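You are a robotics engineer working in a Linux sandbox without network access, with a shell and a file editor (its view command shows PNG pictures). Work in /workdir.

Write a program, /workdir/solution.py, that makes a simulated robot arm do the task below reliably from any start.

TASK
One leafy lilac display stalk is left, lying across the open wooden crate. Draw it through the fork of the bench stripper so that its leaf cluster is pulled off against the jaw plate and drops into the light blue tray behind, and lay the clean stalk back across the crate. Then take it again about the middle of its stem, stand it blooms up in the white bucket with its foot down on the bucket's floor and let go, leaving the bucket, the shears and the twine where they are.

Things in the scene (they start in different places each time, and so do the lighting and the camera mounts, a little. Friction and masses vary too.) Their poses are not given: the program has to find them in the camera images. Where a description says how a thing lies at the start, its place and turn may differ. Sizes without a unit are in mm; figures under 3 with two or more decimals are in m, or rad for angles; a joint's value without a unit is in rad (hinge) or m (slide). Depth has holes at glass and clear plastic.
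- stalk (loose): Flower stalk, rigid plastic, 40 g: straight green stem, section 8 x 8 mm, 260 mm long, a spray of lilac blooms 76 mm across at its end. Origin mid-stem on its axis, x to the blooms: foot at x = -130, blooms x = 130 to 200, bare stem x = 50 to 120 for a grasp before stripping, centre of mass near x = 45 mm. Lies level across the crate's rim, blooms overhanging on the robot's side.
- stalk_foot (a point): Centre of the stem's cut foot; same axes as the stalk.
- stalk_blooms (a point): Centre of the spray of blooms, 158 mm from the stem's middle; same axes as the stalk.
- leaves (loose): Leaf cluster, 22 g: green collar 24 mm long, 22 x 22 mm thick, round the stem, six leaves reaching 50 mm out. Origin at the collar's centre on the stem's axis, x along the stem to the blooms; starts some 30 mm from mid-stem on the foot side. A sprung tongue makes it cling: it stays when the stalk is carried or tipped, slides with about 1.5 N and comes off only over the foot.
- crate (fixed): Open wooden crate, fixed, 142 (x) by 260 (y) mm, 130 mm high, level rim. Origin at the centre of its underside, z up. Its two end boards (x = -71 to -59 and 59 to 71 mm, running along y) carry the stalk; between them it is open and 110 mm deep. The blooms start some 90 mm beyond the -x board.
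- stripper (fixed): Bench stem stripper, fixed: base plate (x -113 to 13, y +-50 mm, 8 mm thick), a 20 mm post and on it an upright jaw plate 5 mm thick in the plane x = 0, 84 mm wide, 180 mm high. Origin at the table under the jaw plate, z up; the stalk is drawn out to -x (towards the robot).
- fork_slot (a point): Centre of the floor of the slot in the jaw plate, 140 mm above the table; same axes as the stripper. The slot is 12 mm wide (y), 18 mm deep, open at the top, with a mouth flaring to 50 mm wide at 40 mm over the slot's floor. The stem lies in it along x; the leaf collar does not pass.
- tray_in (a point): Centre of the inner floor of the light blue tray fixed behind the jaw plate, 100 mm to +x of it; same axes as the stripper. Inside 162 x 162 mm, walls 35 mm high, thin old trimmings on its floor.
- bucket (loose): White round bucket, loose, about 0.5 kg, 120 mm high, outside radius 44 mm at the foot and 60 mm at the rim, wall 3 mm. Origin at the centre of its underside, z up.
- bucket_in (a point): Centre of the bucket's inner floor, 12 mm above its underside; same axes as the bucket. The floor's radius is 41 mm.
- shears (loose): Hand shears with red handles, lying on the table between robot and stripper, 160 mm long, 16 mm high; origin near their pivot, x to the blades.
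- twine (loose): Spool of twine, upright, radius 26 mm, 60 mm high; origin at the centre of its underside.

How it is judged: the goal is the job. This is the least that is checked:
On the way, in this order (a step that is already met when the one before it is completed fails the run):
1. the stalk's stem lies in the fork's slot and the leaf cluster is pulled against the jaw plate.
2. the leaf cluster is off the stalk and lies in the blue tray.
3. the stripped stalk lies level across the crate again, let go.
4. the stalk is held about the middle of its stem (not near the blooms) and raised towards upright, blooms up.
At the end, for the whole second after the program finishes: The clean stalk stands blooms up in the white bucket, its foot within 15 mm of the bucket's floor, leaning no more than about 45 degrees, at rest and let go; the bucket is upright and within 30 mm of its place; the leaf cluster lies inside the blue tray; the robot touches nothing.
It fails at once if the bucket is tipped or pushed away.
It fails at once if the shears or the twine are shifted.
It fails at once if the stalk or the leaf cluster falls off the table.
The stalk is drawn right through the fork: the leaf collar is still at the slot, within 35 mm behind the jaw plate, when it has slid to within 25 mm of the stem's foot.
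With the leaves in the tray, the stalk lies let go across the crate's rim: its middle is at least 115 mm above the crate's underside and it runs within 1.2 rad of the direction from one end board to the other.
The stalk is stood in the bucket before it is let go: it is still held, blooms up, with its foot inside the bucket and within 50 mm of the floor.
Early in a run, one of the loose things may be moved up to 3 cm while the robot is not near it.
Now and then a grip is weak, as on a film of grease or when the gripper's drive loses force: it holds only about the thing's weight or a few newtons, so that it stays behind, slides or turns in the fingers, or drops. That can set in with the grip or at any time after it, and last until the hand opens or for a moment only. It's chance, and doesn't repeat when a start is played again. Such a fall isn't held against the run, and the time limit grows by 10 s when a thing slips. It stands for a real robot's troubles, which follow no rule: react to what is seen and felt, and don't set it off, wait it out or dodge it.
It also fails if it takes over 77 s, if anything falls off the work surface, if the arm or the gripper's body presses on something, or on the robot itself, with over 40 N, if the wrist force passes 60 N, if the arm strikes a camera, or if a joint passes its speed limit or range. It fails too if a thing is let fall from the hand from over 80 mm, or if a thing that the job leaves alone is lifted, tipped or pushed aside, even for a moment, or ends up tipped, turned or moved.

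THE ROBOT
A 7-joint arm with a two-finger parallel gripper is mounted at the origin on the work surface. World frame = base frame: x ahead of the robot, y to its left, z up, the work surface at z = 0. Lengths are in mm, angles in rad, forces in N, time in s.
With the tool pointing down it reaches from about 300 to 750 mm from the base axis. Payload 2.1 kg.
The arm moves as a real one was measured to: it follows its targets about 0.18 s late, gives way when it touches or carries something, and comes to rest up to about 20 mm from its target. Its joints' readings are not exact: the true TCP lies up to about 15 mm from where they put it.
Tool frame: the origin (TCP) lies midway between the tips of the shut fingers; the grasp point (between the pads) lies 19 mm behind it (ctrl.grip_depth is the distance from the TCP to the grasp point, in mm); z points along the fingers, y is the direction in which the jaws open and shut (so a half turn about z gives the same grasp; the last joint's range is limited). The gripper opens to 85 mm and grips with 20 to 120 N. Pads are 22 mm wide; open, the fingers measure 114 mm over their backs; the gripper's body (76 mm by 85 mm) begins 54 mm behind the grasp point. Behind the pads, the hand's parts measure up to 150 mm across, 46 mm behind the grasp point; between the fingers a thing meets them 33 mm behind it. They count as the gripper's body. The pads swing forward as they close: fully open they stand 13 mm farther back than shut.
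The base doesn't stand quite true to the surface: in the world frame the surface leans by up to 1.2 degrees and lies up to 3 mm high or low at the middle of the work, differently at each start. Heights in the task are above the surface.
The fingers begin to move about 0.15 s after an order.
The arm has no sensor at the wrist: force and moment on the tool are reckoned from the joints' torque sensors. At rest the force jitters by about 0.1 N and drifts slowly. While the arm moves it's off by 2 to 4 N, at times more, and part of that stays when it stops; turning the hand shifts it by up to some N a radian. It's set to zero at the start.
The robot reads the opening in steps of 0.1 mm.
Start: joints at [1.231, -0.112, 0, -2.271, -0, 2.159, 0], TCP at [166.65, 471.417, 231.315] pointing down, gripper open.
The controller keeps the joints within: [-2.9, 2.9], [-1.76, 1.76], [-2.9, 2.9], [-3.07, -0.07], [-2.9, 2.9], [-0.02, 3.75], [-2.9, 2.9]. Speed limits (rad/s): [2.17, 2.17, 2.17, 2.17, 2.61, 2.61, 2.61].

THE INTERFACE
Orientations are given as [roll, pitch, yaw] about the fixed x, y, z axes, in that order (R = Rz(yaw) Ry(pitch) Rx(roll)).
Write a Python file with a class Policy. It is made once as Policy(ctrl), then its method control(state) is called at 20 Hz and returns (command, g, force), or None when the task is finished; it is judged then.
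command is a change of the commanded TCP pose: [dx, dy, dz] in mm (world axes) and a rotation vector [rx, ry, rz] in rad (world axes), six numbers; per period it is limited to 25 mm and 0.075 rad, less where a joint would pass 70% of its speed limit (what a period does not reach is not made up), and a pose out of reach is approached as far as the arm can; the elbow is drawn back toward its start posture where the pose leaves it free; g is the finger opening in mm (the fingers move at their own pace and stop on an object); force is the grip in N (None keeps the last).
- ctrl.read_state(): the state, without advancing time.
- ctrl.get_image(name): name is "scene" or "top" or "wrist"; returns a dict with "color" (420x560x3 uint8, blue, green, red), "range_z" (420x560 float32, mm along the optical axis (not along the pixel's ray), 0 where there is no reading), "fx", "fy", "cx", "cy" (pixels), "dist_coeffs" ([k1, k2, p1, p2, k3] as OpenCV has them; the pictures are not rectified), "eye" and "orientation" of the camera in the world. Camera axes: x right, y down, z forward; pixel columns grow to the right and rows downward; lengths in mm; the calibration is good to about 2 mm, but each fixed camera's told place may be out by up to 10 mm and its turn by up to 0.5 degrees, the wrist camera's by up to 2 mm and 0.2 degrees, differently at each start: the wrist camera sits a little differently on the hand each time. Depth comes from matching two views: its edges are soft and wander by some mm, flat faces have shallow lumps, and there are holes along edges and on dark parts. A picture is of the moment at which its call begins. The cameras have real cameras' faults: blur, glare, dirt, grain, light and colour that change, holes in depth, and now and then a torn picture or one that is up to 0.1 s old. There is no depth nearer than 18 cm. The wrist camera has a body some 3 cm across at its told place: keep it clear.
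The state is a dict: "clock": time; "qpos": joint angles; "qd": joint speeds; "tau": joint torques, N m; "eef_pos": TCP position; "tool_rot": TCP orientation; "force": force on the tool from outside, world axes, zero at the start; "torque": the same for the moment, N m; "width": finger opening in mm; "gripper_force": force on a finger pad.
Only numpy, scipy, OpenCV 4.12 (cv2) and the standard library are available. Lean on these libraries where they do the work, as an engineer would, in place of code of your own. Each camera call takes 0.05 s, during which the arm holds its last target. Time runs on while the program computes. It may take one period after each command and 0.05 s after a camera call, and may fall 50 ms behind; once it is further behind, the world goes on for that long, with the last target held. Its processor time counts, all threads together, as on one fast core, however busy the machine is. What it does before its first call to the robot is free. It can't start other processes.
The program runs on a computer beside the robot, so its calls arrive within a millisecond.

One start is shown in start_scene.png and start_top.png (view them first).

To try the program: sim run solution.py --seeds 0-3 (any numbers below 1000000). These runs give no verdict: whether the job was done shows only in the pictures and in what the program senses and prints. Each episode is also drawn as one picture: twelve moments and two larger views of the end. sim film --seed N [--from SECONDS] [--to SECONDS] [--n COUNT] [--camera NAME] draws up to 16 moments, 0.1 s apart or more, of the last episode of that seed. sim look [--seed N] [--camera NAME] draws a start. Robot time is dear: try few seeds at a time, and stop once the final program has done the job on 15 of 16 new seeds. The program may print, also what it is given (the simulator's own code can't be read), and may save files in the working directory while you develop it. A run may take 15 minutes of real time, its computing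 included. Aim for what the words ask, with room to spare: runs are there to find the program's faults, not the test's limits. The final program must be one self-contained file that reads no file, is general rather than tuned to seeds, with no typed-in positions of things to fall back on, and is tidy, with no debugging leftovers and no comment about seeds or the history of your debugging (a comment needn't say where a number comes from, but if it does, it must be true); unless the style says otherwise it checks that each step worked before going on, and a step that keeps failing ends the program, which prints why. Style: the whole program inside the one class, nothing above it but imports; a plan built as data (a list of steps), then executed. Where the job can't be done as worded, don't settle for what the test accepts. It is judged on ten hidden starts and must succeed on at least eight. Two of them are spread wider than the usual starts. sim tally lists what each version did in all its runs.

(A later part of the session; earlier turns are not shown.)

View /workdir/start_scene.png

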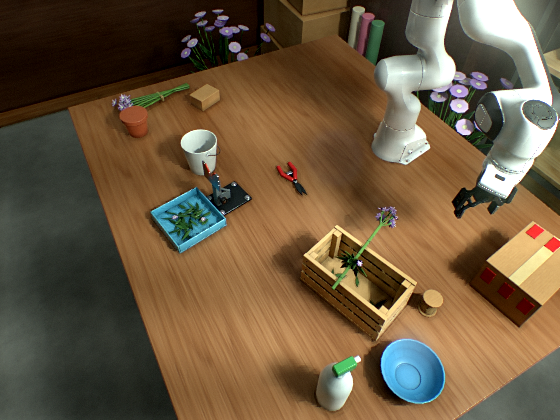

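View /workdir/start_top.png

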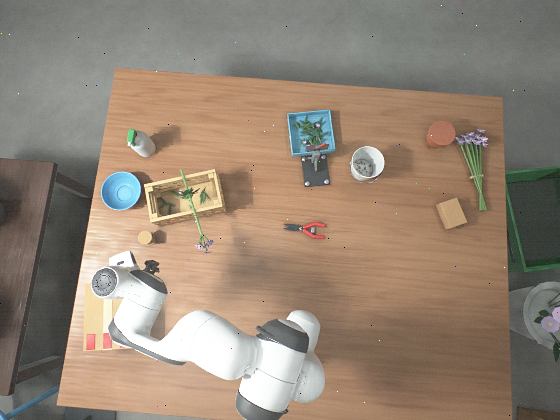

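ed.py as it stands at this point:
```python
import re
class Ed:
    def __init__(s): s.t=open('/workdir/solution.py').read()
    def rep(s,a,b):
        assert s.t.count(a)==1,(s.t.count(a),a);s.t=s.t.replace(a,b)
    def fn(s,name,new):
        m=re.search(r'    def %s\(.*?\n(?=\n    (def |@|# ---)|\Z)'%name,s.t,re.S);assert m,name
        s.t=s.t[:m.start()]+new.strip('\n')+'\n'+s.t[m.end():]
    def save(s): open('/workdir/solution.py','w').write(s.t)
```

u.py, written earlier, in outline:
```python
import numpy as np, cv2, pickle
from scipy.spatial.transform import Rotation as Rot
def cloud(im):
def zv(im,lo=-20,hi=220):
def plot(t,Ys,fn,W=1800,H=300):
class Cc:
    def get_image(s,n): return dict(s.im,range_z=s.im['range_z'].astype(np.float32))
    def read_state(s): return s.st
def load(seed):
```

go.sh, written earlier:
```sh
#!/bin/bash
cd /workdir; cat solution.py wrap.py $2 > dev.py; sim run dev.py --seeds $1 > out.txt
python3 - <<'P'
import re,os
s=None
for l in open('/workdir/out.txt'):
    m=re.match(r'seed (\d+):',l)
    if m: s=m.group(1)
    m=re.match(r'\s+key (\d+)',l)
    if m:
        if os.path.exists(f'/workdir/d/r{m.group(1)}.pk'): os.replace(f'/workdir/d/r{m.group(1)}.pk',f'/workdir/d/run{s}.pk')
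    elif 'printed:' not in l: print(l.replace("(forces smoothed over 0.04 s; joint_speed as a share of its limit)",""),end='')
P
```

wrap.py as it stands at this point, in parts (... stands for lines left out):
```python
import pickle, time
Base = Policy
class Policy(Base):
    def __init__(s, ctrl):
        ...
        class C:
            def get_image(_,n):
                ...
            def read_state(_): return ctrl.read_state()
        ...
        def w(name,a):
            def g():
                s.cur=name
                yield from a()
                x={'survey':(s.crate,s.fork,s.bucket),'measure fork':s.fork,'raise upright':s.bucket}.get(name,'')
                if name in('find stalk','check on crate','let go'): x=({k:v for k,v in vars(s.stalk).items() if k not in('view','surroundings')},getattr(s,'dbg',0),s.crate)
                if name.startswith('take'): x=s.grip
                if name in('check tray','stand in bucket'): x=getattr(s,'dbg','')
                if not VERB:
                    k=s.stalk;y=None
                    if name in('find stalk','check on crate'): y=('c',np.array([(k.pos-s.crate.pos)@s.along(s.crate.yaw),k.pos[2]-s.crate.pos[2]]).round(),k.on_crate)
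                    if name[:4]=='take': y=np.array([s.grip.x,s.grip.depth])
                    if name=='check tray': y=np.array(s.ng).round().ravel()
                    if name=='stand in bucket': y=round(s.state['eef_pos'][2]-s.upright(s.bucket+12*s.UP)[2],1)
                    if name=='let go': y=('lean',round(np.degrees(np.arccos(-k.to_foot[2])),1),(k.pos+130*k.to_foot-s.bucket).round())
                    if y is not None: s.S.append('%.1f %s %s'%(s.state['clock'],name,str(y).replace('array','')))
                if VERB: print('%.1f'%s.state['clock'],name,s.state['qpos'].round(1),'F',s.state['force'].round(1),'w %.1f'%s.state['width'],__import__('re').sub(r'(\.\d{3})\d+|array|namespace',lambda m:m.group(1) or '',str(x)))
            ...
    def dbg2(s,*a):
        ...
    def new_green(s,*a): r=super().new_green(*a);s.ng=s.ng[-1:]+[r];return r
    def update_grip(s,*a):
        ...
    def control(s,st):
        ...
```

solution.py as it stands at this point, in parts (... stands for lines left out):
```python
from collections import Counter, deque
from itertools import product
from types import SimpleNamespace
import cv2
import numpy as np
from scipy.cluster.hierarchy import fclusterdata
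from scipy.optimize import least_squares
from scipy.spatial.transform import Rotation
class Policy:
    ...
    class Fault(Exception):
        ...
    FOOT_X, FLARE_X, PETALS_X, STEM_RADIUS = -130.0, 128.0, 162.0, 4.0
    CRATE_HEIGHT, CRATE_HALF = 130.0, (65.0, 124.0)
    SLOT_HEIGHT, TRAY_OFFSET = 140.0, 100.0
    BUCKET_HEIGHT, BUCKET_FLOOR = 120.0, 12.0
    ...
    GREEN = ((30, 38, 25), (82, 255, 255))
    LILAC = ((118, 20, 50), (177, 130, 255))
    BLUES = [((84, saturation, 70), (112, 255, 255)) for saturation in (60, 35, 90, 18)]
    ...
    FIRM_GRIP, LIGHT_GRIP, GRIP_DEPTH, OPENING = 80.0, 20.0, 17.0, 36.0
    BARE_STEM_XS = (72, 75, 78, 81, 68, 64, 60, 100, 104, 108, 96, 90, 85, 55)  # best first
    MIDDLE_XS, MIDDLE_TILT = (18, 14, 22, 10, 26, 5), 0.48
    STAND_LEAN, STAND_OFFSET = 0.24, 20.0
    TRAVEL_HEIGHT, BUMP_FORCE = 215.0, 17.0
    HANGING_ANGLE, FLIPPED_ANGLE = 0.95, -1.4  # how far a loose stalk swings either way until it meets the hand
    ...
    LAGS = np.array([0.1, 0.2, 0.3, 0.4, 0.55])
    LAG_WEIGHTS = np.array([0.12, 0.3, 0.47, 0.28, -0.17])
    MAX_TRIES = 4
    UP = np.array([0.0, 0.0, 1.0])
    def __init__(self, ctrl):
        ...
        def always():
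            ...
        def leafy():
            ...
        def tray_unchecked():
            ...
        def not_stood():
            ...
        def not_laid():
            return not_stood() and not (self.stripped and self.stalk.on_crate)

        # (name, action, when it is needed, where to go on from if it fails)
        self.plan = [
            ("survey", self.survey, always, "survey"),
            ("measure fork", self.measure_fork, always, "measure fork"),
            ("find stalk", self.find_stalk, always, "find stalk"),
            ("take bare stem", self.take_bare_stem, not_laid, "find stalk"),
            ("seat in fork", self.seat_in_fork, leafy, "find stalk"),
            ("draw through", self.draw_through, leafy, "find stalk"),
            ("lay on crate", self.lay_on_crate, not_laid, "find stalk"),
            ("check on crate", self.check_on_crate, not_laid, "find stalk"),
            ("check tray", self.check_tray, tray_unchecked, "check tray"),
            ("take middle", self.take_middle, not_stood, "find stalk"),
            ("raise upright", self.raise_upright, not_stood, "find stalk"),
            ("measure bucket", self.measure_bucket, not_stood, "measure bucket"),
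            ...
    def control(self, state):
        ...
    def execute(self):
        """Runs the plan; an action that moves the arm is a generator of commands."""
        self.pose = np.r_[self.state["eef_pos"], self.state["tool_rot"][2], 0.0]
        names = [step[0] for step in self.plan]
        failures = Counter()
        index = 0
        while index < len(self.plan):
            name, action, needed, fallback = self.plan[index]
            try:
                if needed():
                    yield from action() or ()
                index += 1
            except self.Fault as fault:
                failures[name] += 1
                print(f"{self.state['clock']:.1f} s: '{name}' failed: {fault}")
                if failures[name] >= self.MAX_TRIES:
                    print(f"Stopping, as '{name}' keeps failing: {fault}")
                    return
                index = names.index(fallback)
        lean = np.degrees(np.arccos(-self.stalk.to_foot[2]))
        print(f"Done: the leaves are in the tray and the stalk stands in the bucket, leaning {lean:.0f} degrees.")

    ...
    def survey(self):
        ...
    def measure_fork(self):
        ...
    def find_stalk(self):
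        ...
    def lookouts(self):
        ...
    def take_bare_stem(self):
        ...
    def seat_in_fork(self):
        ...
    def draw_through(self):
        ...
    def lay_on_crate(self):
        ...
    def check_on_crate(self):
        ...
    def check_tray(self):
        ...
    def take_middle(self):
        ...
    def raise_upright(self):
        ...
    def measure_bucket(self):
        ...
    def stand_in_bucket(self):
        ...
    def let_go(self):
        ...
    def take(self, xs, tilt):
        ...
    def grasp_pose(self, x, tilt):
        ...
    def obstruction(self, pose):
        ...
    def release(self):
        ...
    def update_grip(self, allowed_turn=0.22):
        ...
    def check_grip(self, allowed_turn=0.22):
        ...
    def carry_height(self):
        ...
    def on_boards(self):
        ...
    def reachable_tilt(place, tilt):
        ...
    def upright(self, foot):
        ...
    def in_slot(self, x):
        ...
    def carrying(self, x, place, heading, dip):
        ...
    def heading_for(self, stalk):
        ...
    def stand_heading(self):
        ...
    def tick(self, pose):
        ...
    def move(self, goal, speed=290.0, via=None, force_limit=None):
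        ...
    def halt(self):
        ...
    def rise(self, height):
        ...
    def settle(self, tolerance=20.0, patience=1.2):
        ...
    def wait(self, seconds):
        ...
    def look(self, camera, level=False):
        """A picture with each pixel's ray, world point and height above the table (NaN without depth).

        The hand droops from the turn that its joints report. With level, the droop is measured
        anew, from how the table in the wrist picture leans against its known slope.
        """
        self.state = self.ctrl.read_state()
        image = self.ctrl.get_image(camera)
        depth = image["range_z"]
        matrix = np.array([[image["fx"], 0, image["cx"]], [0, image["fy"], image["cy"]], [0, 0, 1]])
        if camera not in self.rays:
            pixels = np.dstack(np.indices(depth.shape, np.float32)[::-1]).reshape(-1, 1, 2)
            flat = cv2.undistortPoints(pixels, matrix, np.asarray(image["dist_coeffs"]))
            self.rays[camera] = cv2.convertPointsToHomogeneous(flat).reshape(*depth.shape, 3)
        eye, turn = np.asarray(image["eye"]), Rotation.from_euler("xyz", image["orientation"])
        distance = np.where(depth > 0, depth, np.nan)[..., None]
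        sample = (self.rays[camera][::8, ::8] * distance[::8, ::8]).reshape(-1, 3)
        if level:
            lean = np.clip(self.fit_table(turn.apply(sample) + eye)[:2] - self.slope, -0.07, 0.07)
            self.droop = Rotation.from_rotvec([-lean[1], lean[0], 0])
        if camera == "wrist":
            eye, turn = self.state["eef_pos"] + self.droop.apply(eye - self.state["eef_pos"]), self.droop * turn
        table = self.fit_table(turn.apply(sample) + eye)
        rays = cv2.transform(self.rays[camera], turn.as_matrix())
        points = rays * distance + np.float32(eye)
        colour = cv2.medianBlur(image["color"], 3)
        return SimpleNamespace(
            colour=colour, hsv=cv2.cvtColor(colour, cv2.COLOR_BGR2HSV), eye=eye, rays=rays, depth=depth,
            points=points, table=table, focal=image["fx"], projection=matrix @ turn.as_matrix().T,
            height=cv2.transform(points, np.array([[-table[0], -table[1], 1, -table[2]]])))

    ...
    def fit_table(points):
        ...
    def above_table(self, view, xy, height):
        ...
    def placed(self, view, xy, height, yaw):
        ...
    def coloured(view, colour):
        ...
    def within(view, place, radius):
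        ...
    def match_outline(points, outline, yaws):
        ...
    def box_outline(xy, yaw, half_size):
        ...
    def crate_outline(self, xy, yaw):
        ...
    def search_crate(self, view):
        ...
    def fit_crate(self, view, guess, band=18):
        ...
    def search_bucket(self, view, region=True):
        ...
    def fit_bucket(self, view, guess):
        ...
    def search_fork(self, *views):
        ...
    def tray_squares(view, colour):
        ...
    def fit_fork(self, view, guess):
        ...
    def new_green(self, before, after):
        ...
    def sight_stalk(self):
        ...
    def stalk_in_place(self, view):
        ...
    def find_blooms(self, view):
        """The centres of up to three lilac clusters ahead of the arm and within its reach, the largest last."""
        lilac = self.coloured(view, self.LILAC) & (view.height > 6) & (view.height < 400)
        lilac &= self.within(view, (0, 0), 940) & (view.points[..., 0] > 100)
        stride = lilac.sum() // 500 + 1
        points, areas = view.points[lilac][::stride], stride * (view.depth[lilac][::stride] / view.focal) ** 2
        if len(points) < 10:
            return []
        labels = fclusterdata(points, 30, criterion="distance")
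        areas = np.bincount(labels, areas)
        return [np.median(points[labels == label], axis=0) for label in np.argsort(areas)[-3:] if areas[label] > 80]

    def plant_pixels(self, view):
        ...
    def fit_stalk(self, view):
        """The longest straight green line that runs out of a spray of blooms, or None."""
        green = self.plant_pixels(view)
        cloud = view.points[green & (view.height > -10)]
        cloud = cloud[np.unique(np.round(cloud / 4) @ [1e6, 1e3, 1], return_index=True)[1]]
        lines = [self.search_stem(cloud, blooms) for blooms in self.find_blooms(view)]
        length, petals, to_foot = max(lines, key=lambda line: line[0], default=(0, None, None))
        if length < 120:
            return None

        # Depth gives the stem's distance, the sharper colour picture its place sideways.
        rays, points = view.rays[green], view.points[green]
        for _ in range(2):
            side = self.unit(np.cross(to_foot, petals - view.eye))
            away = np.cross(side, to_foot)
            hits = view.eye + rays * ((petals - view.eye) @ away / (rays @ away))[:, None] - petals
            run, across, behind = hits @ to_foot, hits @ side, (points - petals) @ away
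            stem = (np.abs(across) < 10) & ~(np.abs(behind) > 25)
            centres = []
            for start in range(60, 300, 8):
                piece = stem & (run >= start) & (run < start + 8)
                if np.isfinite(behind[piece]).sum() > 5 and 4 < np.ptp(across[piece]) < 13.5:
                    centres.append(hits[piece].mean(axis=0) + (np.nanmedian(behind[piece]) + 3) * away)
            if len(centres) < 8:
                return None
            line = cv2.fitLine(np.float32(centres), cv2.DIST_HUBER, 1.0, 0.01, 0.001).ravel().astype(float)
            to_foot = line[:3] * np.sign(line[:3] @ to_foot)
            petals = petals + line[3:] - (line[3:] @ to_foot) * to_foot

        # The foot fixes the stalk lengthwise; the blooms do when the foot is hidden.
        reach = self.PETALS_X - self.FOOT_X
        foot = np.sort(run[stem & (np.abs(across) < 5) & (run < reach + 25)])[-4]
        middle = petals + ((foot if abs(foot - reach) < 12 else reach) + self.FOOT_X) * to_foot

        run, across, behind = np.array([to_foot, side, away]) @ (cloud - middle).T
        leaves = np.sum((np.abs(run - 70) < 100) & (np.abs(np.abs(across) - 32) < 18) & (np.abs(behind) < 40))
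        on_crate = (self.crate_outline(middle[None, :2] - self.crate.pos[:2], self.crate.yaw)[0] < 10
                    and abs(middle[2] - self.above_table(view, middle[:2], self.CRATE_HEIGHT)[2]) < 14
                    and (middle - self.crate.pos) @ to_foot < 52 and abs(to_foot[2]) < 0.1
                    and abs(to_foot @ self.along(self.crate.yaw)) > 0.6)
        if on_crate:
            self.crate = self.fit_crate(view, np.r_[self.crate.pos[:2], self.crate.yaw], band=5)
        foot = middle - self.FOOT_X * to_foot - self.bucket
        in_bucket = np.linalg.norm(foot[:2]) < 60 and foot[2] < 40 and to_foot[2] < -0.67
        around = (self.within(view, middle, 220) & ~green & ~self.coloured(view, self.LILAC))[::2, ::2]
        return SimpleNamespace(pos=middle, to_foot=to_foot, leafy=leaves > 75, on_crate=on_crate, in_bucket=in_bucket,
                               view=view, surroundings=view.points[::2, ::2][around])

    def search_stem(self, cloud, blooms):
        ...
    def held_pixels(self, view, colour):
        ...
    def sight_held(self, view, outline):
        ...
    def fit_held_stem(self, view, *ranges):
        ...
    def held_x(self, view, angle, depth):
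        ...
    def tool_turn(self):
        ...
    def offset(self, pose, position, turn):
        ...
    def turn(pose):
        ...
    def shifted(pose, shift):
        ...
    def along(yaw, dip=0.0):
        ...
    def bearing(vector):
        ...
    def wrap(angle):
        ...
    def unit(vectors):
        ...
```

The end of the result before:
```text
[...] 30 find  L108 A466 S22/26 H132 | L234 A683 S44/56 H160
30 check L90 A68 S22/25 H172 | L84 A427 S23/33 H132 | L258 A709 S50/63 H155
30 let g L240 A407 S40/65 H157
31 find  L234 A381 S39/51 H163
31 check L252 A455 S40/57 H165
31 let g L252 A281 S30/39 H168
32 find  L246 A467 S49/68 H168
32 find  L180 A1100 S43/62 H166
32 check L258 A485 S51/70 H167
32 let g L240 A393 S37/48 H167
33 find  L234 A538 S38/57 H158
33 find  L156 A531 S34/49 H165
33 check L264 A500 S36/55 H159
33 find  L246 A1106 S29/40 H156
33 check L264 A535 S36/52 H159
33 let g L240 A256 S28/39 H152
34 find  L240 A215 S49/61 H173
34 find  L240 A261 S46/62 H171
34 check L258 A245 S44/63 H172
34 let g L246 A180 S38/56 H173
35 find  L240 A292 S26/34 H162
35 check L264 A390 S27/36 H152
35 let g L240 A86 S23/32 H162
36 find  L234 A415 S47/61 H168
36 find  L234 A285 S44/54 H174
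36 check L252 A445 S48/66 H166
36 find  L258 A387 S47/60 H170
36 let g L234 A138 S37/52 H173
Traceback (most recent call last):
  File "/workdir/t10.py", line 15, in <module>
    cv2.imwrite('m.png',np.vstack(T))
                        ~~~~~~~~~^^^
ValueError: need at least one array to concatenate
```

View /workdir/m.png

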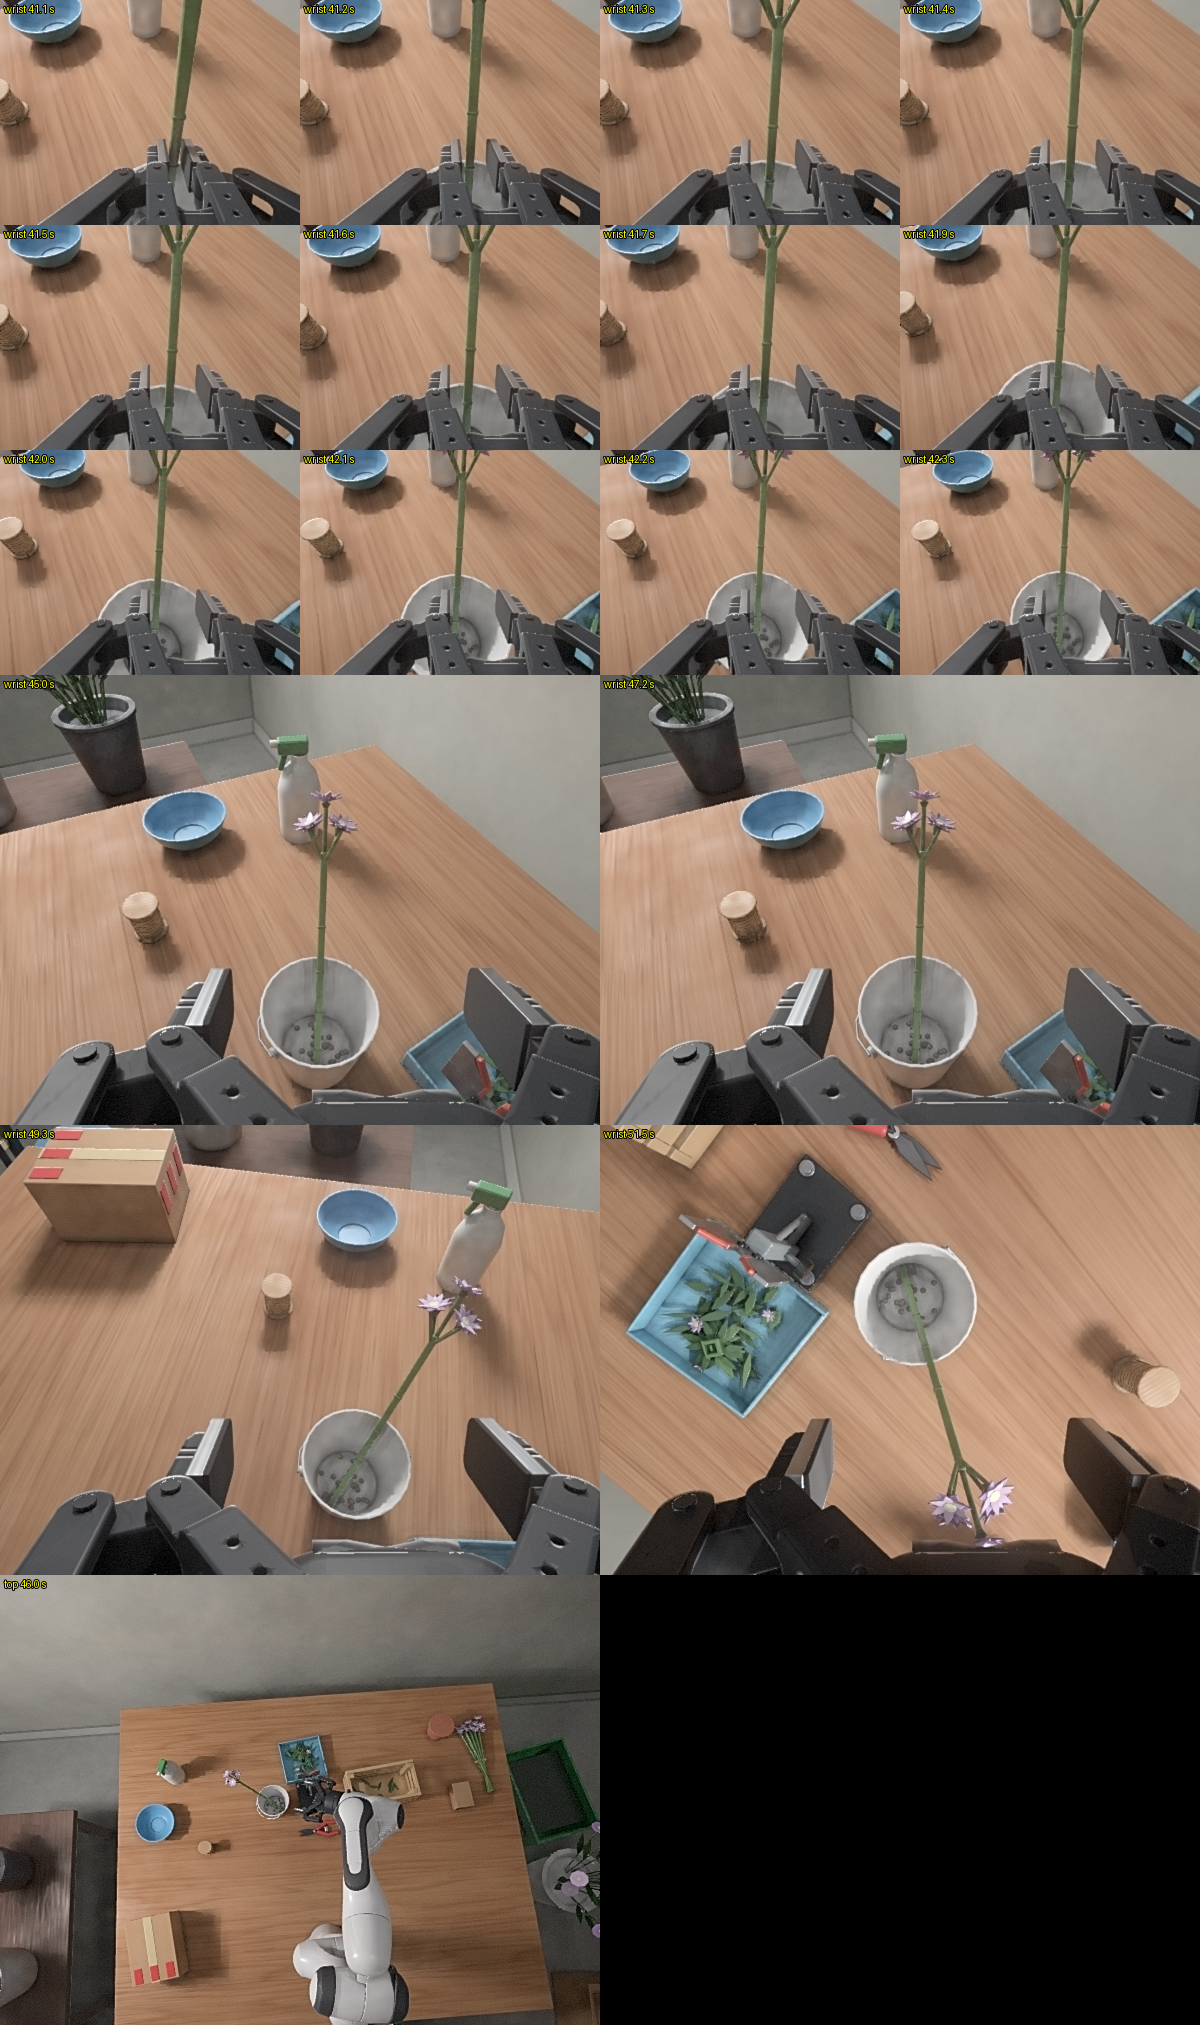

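```bash
cd /workdir; sed -i 's/yield from a()$/yield from a() or ()/' wrap.py; ./go.sh 111 cap.py | cut -c1-160; sed 's/^for s in .*/for s in [111]:/' t10.py > t11.py; python3 t11.py; cp m.png m0.png; cp solution.py v1.py
cat > e12.py <<'E'
from ed import *
e=Ed()
e.rep('''        colour = cv2.medianBlur(image["color"], 3)
''','''        height = cv2.transform(points, np.array([[-table[0], -table[1], 1, -table[2]]]))
        colour = cv2.medianBlur(image["color"], 3)
        if level:
            colour = self.without_tint(colour, np.abs(height) < 4)
''')
e.rep('''            points=points, table=table, focal=image["fx"], projection=matrix @ turn.as_matrix().T,
            height=cv2.transform(points, np.array([[-table[0], -table[1], 1, -table[2]]])))
''','''            points=points, height=height, table=table, focal=image["fx"], projection=matrix @ turn.as_matrix().T)

    @staticmethod
    def without_tint(colour, table):
        """Takes out a magenta or green cast, by scaling green until the table has the hue of its wood."""
        blue, green, red, _ = cv2.mean(colour, table.astype(np.uint8))
        gain = np.clip((0.6 * blue + 0.4 * red + 1) / (green + 1), 0.9, 1.12)
        return cv2.transform(colour, np.diag([1, gain, 1]))
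''')
e.save()
E
python3 e12.py; cat > t12.py <<'E'
from u import *
from solution import Policy
for s in [111,*range(12),*range(20,26),*range(30,37)]:
    p,log,ims,look=load(s);i=[i for i in ims if i[0] in('raise upright','measure bucket')][-1];v=look(i)
    b,g,r,_=cv2.mean(v.colour,(abs(v.height)<4).astype(np.uint8));m=p.within(v,p.bucket,85)&(v.height>50)&(v.height<110)&(v.colour.max(2)<245);B,G,R=v.colour[m].mean(0)
    print(s,'%.3f/%.3f'%((.6*b+.4*r)/g,(B+R)/2/G),end='  ')
E
python3 t12.py
```

View /workdir/m0.png

```text
seed 111: ran (53.85 s)
  peaks : {'wrist_N': 7.23, 'joint_speed': 0.56}
    48.0 s: 'let go' failed: the stalk does not stand still in the bucket
    5.3 find stalk ('c', ([-31., 5.]), True) | 10.9 take bare stem [72.088 16.151] | 26.1 check on crate ('c', ([32.,4.]), True) | 26.2 check tray [1212.0.824.0
seed 111 drawn, picture: /workdir/pics/film_61_111.png
1 run
111 find  L0 A524 S22/51 H167 | L240 A691 S54/73 H157 | L78 A3643 S23/26 H125
111 check L0 A451 S21/58 H129 | L252 A712 S53/73 H157 | L72 A3841 S23/26 H125
111 let g L60 A258 S32/47 H170 | L234 A470 S50/78 H162 | L84 A647 S21/22 H177
111 find  L276 A738 S22/26 H170 | L246 A800 S46/74 H154 | L96 A1312 S25/29 H128
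111 1.030/1.049  0 0.981/1.004  1 0.991/0.937  2 0.972/0.973  3 1.011/0.997  4 0.961/0.959  5 1.044/1.047  6 0.977/0.997  7 0.963/0.968  8 1.033/1.000  9 1.017/1.014  10 1.012/1.006  11 0.947/0.932  20 1.001/0.993  21 1.033/1.020  22 1.062/1.045  23 0.991/1.020  24 0.973/1.029  25 1.009/0.969  30 1.028/1.022  31 0.945/0.949  32 0.981/1.014  33 0.945/0.963  34 0.946/0.948  35 0.930/0.956  36 0.966/0.972
```

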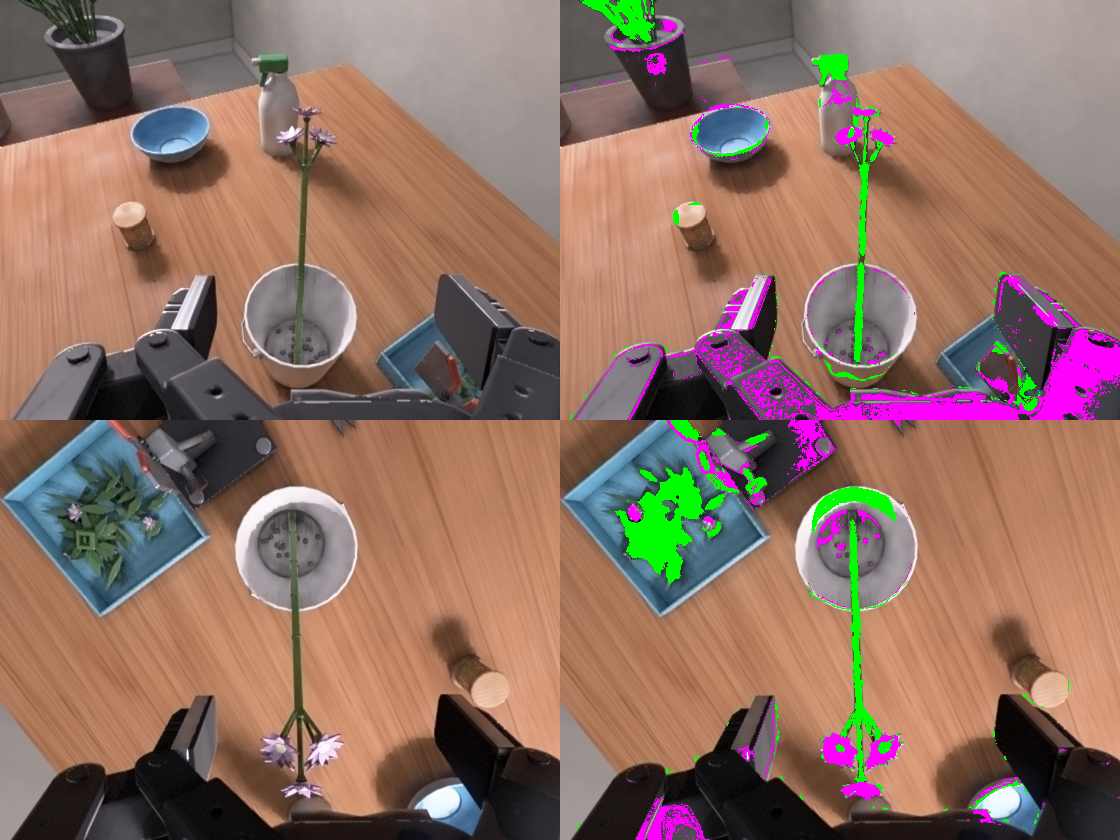

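```bash
cd /workdir; cat > e13.py <<'E'
from ed import *
e=Ed()
e.rep("(view.points[..., 0] > 100)\n","(view.points[..., 0] > 100)\n        lilac &= ~(self.within(view, self.bucket, 75) & (view.height < self.BUCKET_HEIGHT + 10))\n")
e.rep("np.argsort(areas)[-3:] if areas[label] > 80","np.argsort(areas)[-5:] if areas[label] > 70")
e.rep("The centres of up to three lilac clusters ahead of the arm and within its reach, the largest last.","The centres of up to five lilac clusters in the arm's reach and not on the bucket, the largest last.")
e.save()
E
python3 e13.py; cat > t13.py <<'E'
from u import *
import v1
n=0;A=[];Fs=[]
for s in [111,*range(12),*range(20,26),*range(30,37)]:
    p,log,ims,look=load(s);q=v1.Policy(p.ctrl)
    for i in ims:
        if i[0] in('measure bucket','raise upright'):
            look(i)
            try: p.measure_bucket()
            except p.Fault: pass
        if i[1]=='wrist' and i[2]['width']>80 and i[0]!='measure fork':
            look(i);q.slope,q.crate,q.bucket=p.slope,p.crate,p.bucket
            v=p.look('wrist',True);a=p.fit_stalk(v);b=q.fit_stalk(q.look('wrist',True));n+=1
            d=lambda k:k and (k.pos.round(),k.to_foot,bool(k.in_bucket),(k.pos+130*k.to_foot-p.bucket).round())
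            if (a is None)!=(b is None) or a and (np.linalg.norm(a.pos-b.pos)>(4 if a.on_crate else 15) or (a.in_bucket,a.leafy,a.on_crate)!=(b.in_bucket,b.leafy,b.on_crate)) or i[0]=='let go' and not(a and a.in_bucket) or s==111 and i[0]=='let go': print(s,i[0],round(i[2]['clock'],1),str(d(a)).replace('array',''),'OLD',str(d(b)).replace('array',''))
            if a:
                L=p.coloured(v,p.LILAC)&(v.height>6)&p.within(v,(0,0),940);m=np.linalg.norm(v.points-(a.pos-162*a.to_foot),axis=2)<50
                A.append((v.depth[L&m]**2).sum()/v.focal**2);Fs.append((v.depth[L&~m]**2).sum()/v.focal**2)
print(n,np.percentile(A,[0,5,50]),np.percentile(Fs,[50,90,100]))
E
python3 t13.py
```

```text
111 let go 43.5 (([567., 204., 117.]), ([-0.316, -0.588, -0.745]), True, ([-18., -31.,  16.])) OLD (([568., 205., 118.]), ([-0.316, -0.588, -0.744]), True, ([-17., -31.,  18.]))
111 let go 44.1 (([567., 204., 117.]), ([-0.318, -0.588, -0.744]), True, ([-18., -32.,  16.])) OLD (([585., 237., 158.]), ([0.323, 0.598, 0.734]), False, ([ 83., 156., 250.]))
111 let go 44.8 (([567., 204., 117.]), ([-0.316, -0.587, -0.745]), True, ([-18., -31.,  17.])) OLD (([567., 204., 118.]), ([-0.316, -0.588, -0.745]), True, ([-18., -31.,  17.]))
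111 let go 45.5 (([567., 204., 117.]), ([-0.314, -0.587, -0.746]), True, ([-18., -32.,  16.])) OLD (([585., 237., 159.]), ([0.317, 0.592, 0.741]), False, ([ 82., 155., 251.]))
111 let go 46.1 (([567., 204., 117.]), ([-0.313, -0.587, -0.746]), True, ([-18., -31.,  16.])) OLD (([567., 204., 117.]), ([-0.313, -0.587, -0.747]), True, ([-18., -32.,  16.]))
111 let go 46.8 (([567., 204., 117.]), ([-0.312, -0.589, -0.746]), True, ([-18., -32.,  17.])) OLD (([567., 203., 117.]), ([-0.313, -0.59 , -0.745]), True, ([-18., -32.,  16.]))
111 find stalk 52.5 (([571., 216., 129.]), ([-0.313, -0.585, -0.748]), True, ([-14., -19.,  29.])) OLD (([581., 235., 153.]), ([0.309, 0.589, 0.747]), False, ([ 77., 153., 246.]))
34 let go 52.9 (([457., 432., 115.]), ([-0.032, -0.658, -0.753]), True, ([ -2., -37.,  16.])) OLD (([457., 443., 127.]), ([-0.03 , -0.655, -0.755]), True, ([ -1., -25.,  28.]))
183 [293.658 327.957 499.169] [   62.57    481.256 11577.227]
```

```bash
cd /workdir; sed -i 's/to_foot\[2\] < -0.67/to_foot[2] < -0.7/' solution.py; awk 'length>120' solution.py; grep -nE 'dbg|seed|open\(' solution.py; for r in 200-207 208-215; do sim run solution.py --seeds $r | sed 's/(forces.*limit)//; s/the leaves are in the tray and the stalk stands in the bucket, //' | grep -v -e printed: -e drawn; done; python3 - <<'E'
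from u import *
import glob
T=[]
for s in range(200,216):
    a=cv2.imread(glob.glob(f'pics/film_*_{s}.png')[0]);o=np.hstack([cv2.resize(a[675:,150:450],(187,280),interpolation=cv2.INTER_AREA),cv2.resize(a[775:1015,720:1080],(420,280),interpolation=cv2.INTER_CUBIC)]);cv2.putText(o,str(s),(3,18),0,.6,(0,255,255),2);T.append(o)
T+=[T[0]*0]*2
cv2.imwrite('m.png',np.vstack([np.hstack(T[k:k+3]) for k in range(0,18,3)]))
E
```

View /workdir/m.png

```text
seed 200: ran (43.45 s)
  peaks : {'wrist_N': 6.75, 'joint_speed': 0.64}
    Done: leaning 41 degrees.
seed 201: ran (44.85 s)
  peaks : {'wrist_N': 7.78, 'joint_speed': 0.63}
    Done: leaning 39 degrees.
seed 202: ran (44.8 s)
  peaks : {'wrist_N': 2.05, 'joint_speed': 0.63}
    Done: leaning 40 degrees.
seed 203: ran (26.8 s)
  peaks : {'wrist_N': 6.9, 'joint_speed': 0.5}
    25.1 s: 'check tray' failed: the leaves are not seen in the tray
    25.2 s: 'check tray' failed: the leaves are not seen in the tray
    25.4 s: 'check tray' failed: the leaves are not seen in the tray
    25.4 s: 'check tray' failed: the leaves are not seen in the tray
    Stopping, as 'check tray' keeps failing: the leaves are not seen in the tray
seed 204: ran (44.45 s)
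  peaks : {'wrist_N': 6.76, 'joint_speed': 0.63}
    Done: leaning 40 degrees.
seed 205: ran (44.45 s)
  peaks : {'wrist_N': 3.14, 'joint_speed': 0.62}
    Done: leaning 41 degrees.
seed 206: ran (44.7 s)
  peaks : {'wrist_N': 7.02, 'joint_speed': 0.58}
    Done: leaning 40 degrees.
seed 207: ran (44.7 s)
  peaks : {'wrist_N': 4.42, 'joint_speed': 0.54}
    Done: leaning 42 degrees.
8 run
seed 208: ran (46.25 s)
  peaks : {'wrist_N': 5.34, 'joint_speed': 0.58}
    Done: leaning 40 degrees.
seed 209: ran (44.95 s, 0.05 s of it while the program computed)
  peaks : {'wrist_N': 5.7, 'joint_speed': 0.66}
    Done: leaning 41 degrees.
seed 210: ran (46.35 s)
  peaks : {'wrist_N': 6.88, 'joint_speed': 0.65}
    Done: leaning 40 degrees.
seed 211: ran (44.4 s)
  peaks : {'wrist_N': 8.65, 'joint_speed': 0.56}
    Done: leaning 40 degrees.
seed 212: ran (45.55 s)
  peaks : {'wrist_N': 7.24, 'joint_speed': 0.63}
    Done: leaning 40 degrees.
seed 213: ran (43.9 s)
  peaks : {'wrist_N': 3.11, 'joint_speed': 0.61}
    Done: leaning 41 degrees.
seed 214: ran (44.55 s)
  peaks : {'wrist_N': 6.21, 'joint_speed': 0.65}
    Done: leaning 41 degrees.
seed 215: ran (45.45 s)
  peaks : {'wrist_N': 6.98, 'joint_speed': 0.53}
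    Done: leaning 41 degrees.
8 run
```

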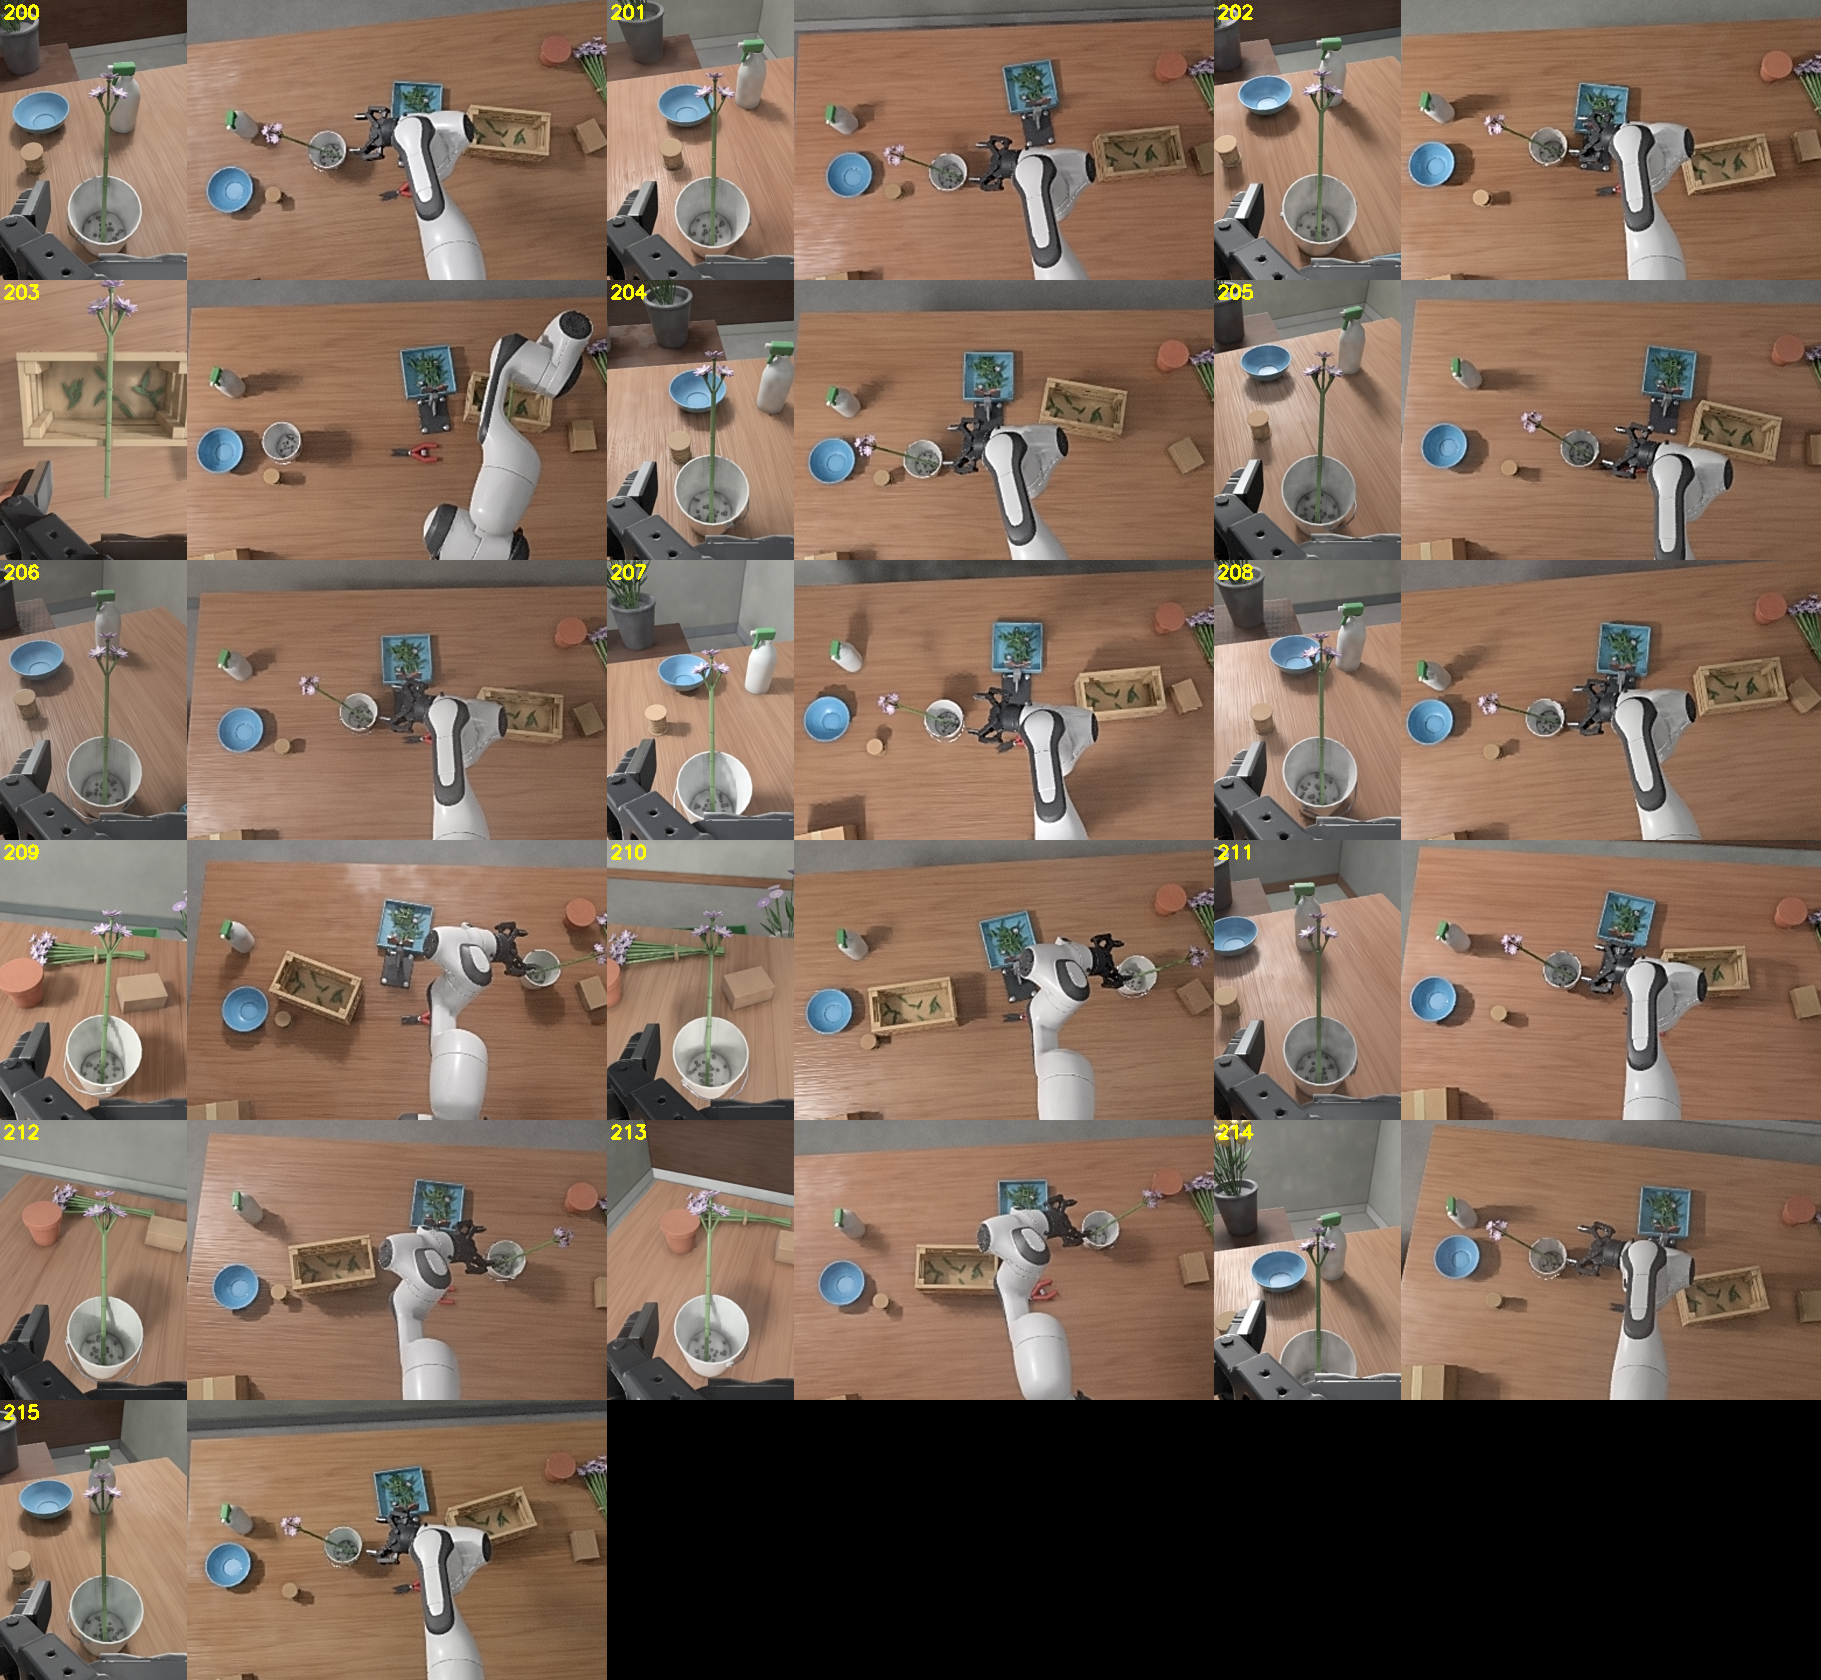

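```bash
cd /workdir; f=$(sim film --seed 203 --from 1 --to 25 --n 2 --camera scene | sed 's/picture: //'); g=$(sim film --seed 203 --from 5 --to 25 --n 2 --camera wrist | sed 's/picture: //'); python3 -c "
import cv2,numpy as np
a=cv2.imread('$f');b=cv2.imread('$g');w=a.shape[1]//2
cv2.imwrite('m.png',np.vstack([np.hstack([cv2.resize(a[130:310,k+110:k+350],(600,450),interpolation=cv2.INTER_CUBIC) for k in (0,w)]),cv2.resize(b,(1200,450))]))"; sim tally | tail -8; rm -rf d dev.py v1.py e[0-9]*.py t[0-9]*.py __pycache__
```

View /workdir/m.png

```text
version 7, dev.py: 4 runs, on seeds 30-33; peak wrist force 20 N, highest fall 84 mm, largest shift of a thing to be left alone 0 mm
version 8, dev.py: 4 runs, on seeds 30-33; peak wrist force 48 N, highest fall 79 mm, largest shift of a thing to be left alone 0 mm
version 9, dev.py: 4 runs, on seeds 30-31,33-34; peak wrist force 22 N, highest fall 111 mm, largest shift of a thing to be left alone 0 mm
version 10, dev.py: 3 runs, on seeds 31,35-36; peak wrist force 8 N, highest fall 83 mm, largest shift of a thing to be left alone 0 mm
version 11, solution.py: 16 runs, on seeds 100-115; peak wrist force 8 N, highest fall 91 mm, largest shift of a thing to be left alone 1 mm
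version 12, dev.py: 1 runs, on seeds 111; peak wrist force 0 N, highest fall 0 mm, largest shift of a thing to be left alone 0 mm
version 13, dev.py: 1 runs, on seeds 111; peak wrist force 7 N, highest fall 90 mm, largest shift of a thing to be left alone 0 mm
version 14, solution.py as it stands: 16 runs, on seeds 200-215; peak wrist force 9 N, highest fall 88 mm, largest shift of a thing to be left alone 0 mm
```

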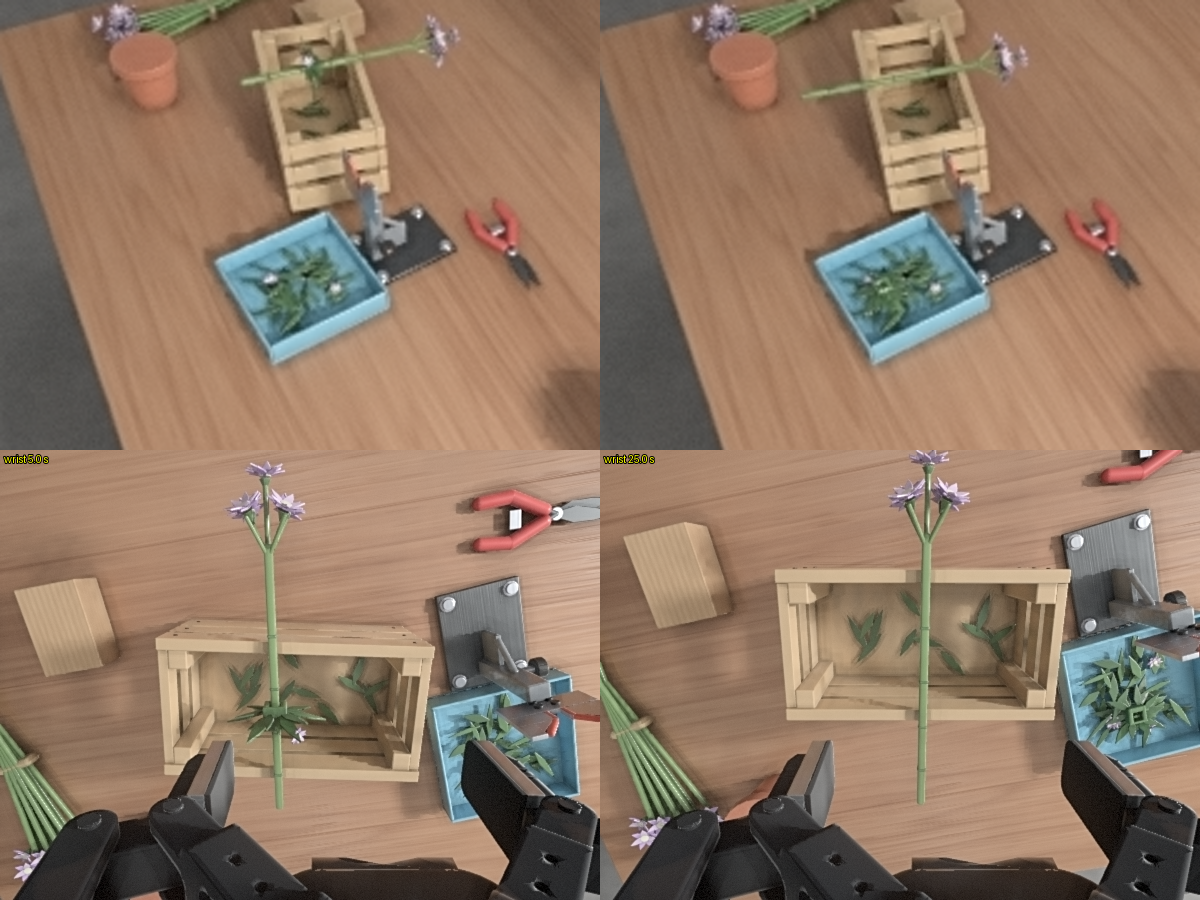

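```bash
cd /workdir; sim tally | head -12; f=$(sim film --seed 200 --from 22.2 --to 23.7 --n 8 --camera wrist | sed 's/picture: //'); g=$(sim film --seed 200 --from 17 --to 18.1 --n 12 --camera scene | sed 's/picture: //'); python3 -c "
import cv2,numpy as np
a=cv2.imread('$g');b=cv2.imread('$f')
T=[cv2.resize(a[r*225:,c*300:][80:165,80:165],(200,200),interpolation=cv2.INTER_CUBIC) for r in range(3) for c in range(4)]
cv2.imwrite('m.png',np.vstack([np.hstack(T[:6]),np.hstack(T[6:]),cv2.resize(b,(1200,b.shape[0]*1200//b.shape[1]))]))"
```

View /workdir/m.png

```text
versions 1-2: 9 runs
version 3, dev.py: 1 runs, on seeds 2; peak wrist force 43 N, highest fall 99 mm, largest shift of a thing to be left alone 0 mm
version 4, dev.py: 4 runs, on seeds 0-3; peak wrist force 8 N, highest fall 81 mm, largest shift of a thing to be left alone 0 mm
version 5, dev.py: 8 runs, on seeds 4-11; peak wrist force 8 N, highest fall 88 mm, largest shift of a thing to be left alone 0 mm
version 6, dev.py: 6 runs, on seeds 20-25; peak wrist force 6 N, highest fall 100 mm, largest shift of a thing to be left alone 11 mm
version 7, dev.py: 4 runs, on seeds 30-33; peak wrist force 20 N, highest fall 84 mm, largest shift of a thing to be left alone 0 mm
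version 8, dev.py: 4 runs, on seeds 30-33; peak wrist force 48 N, highest fall 79 mm, largest shift of a thing to be left alone 0 mm
version 9, dev.py: 4 runs, on seeds 30-31,33-34; peak wrist force 22 N, highest fall 111 mm, largest shift of a thing to be left alone 0 mm
version 10, dev.py: 3 runs, on seeds 31,35-36; peak wrist force 8 N, highest fall 83 mm, largest shift of a thing to be left alone 0 mm
version 11, solution.py: 16 runs, on seeds 100-115; peak wrist force 8 N, highest fall 91 mm, largest shift of a thing to be left alone 1 mm
version 12, dev.py: 1 runs, on seeds 111; peak wrist force 0 N, highest fall 0 mm, largest shift of a thing to be left alone 0 mm
version 13, dev.py: 1 runs, on seeds 111; peak wrist force 7 N, highest fall 90 mm, largest shift of a thing to be left alone 0 mm
```

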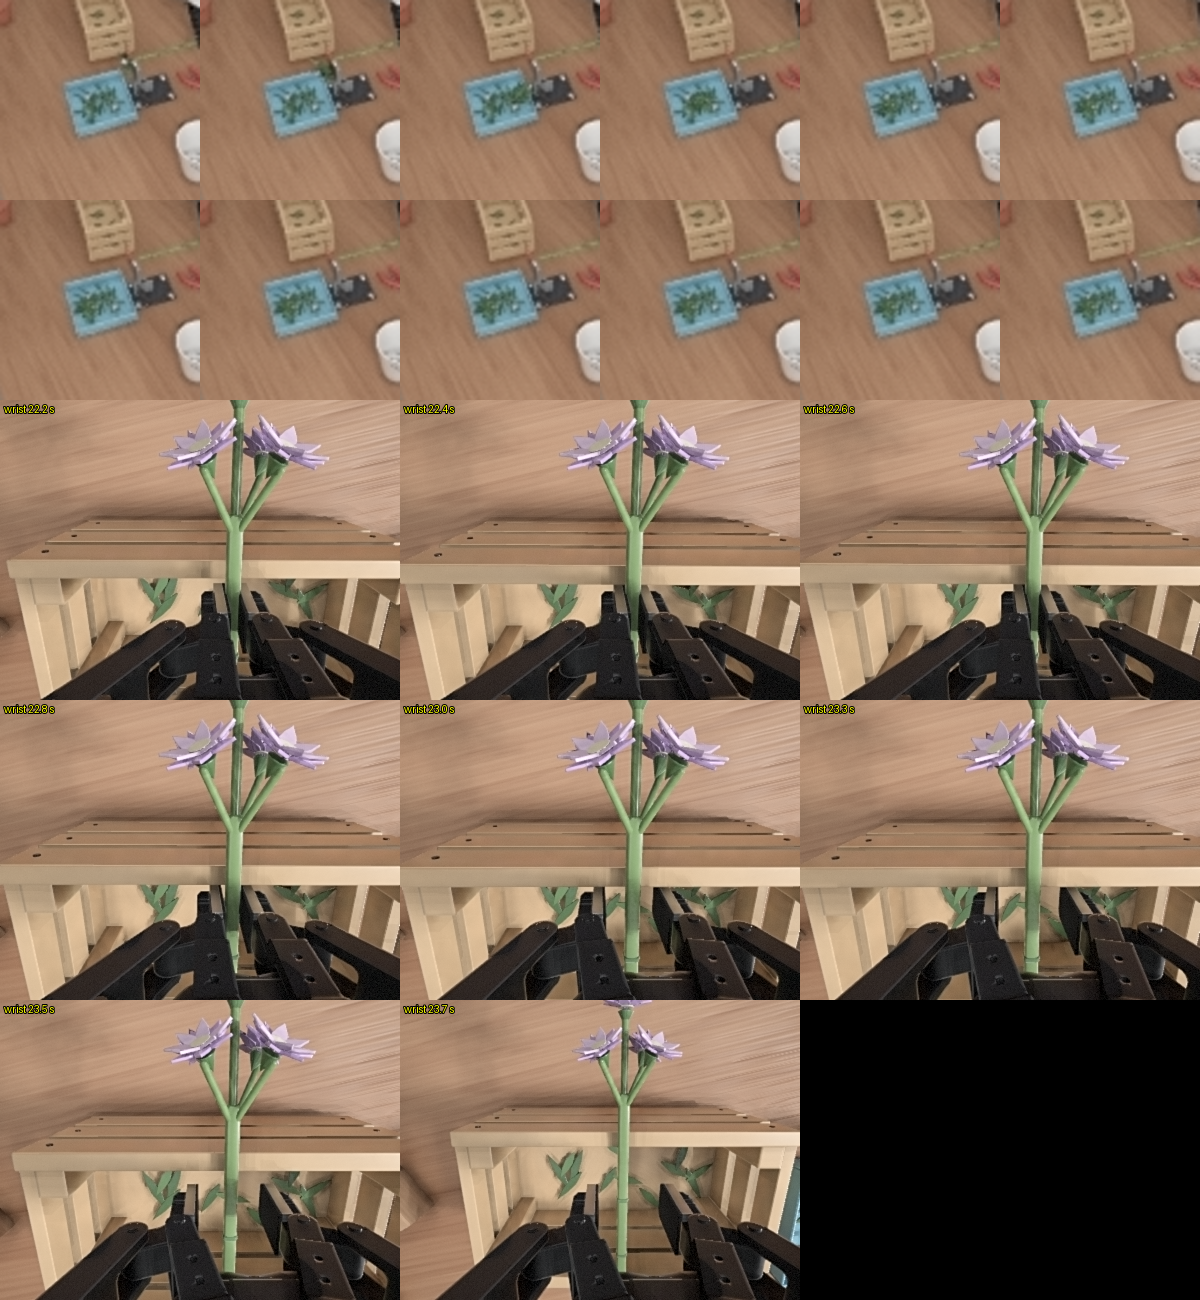

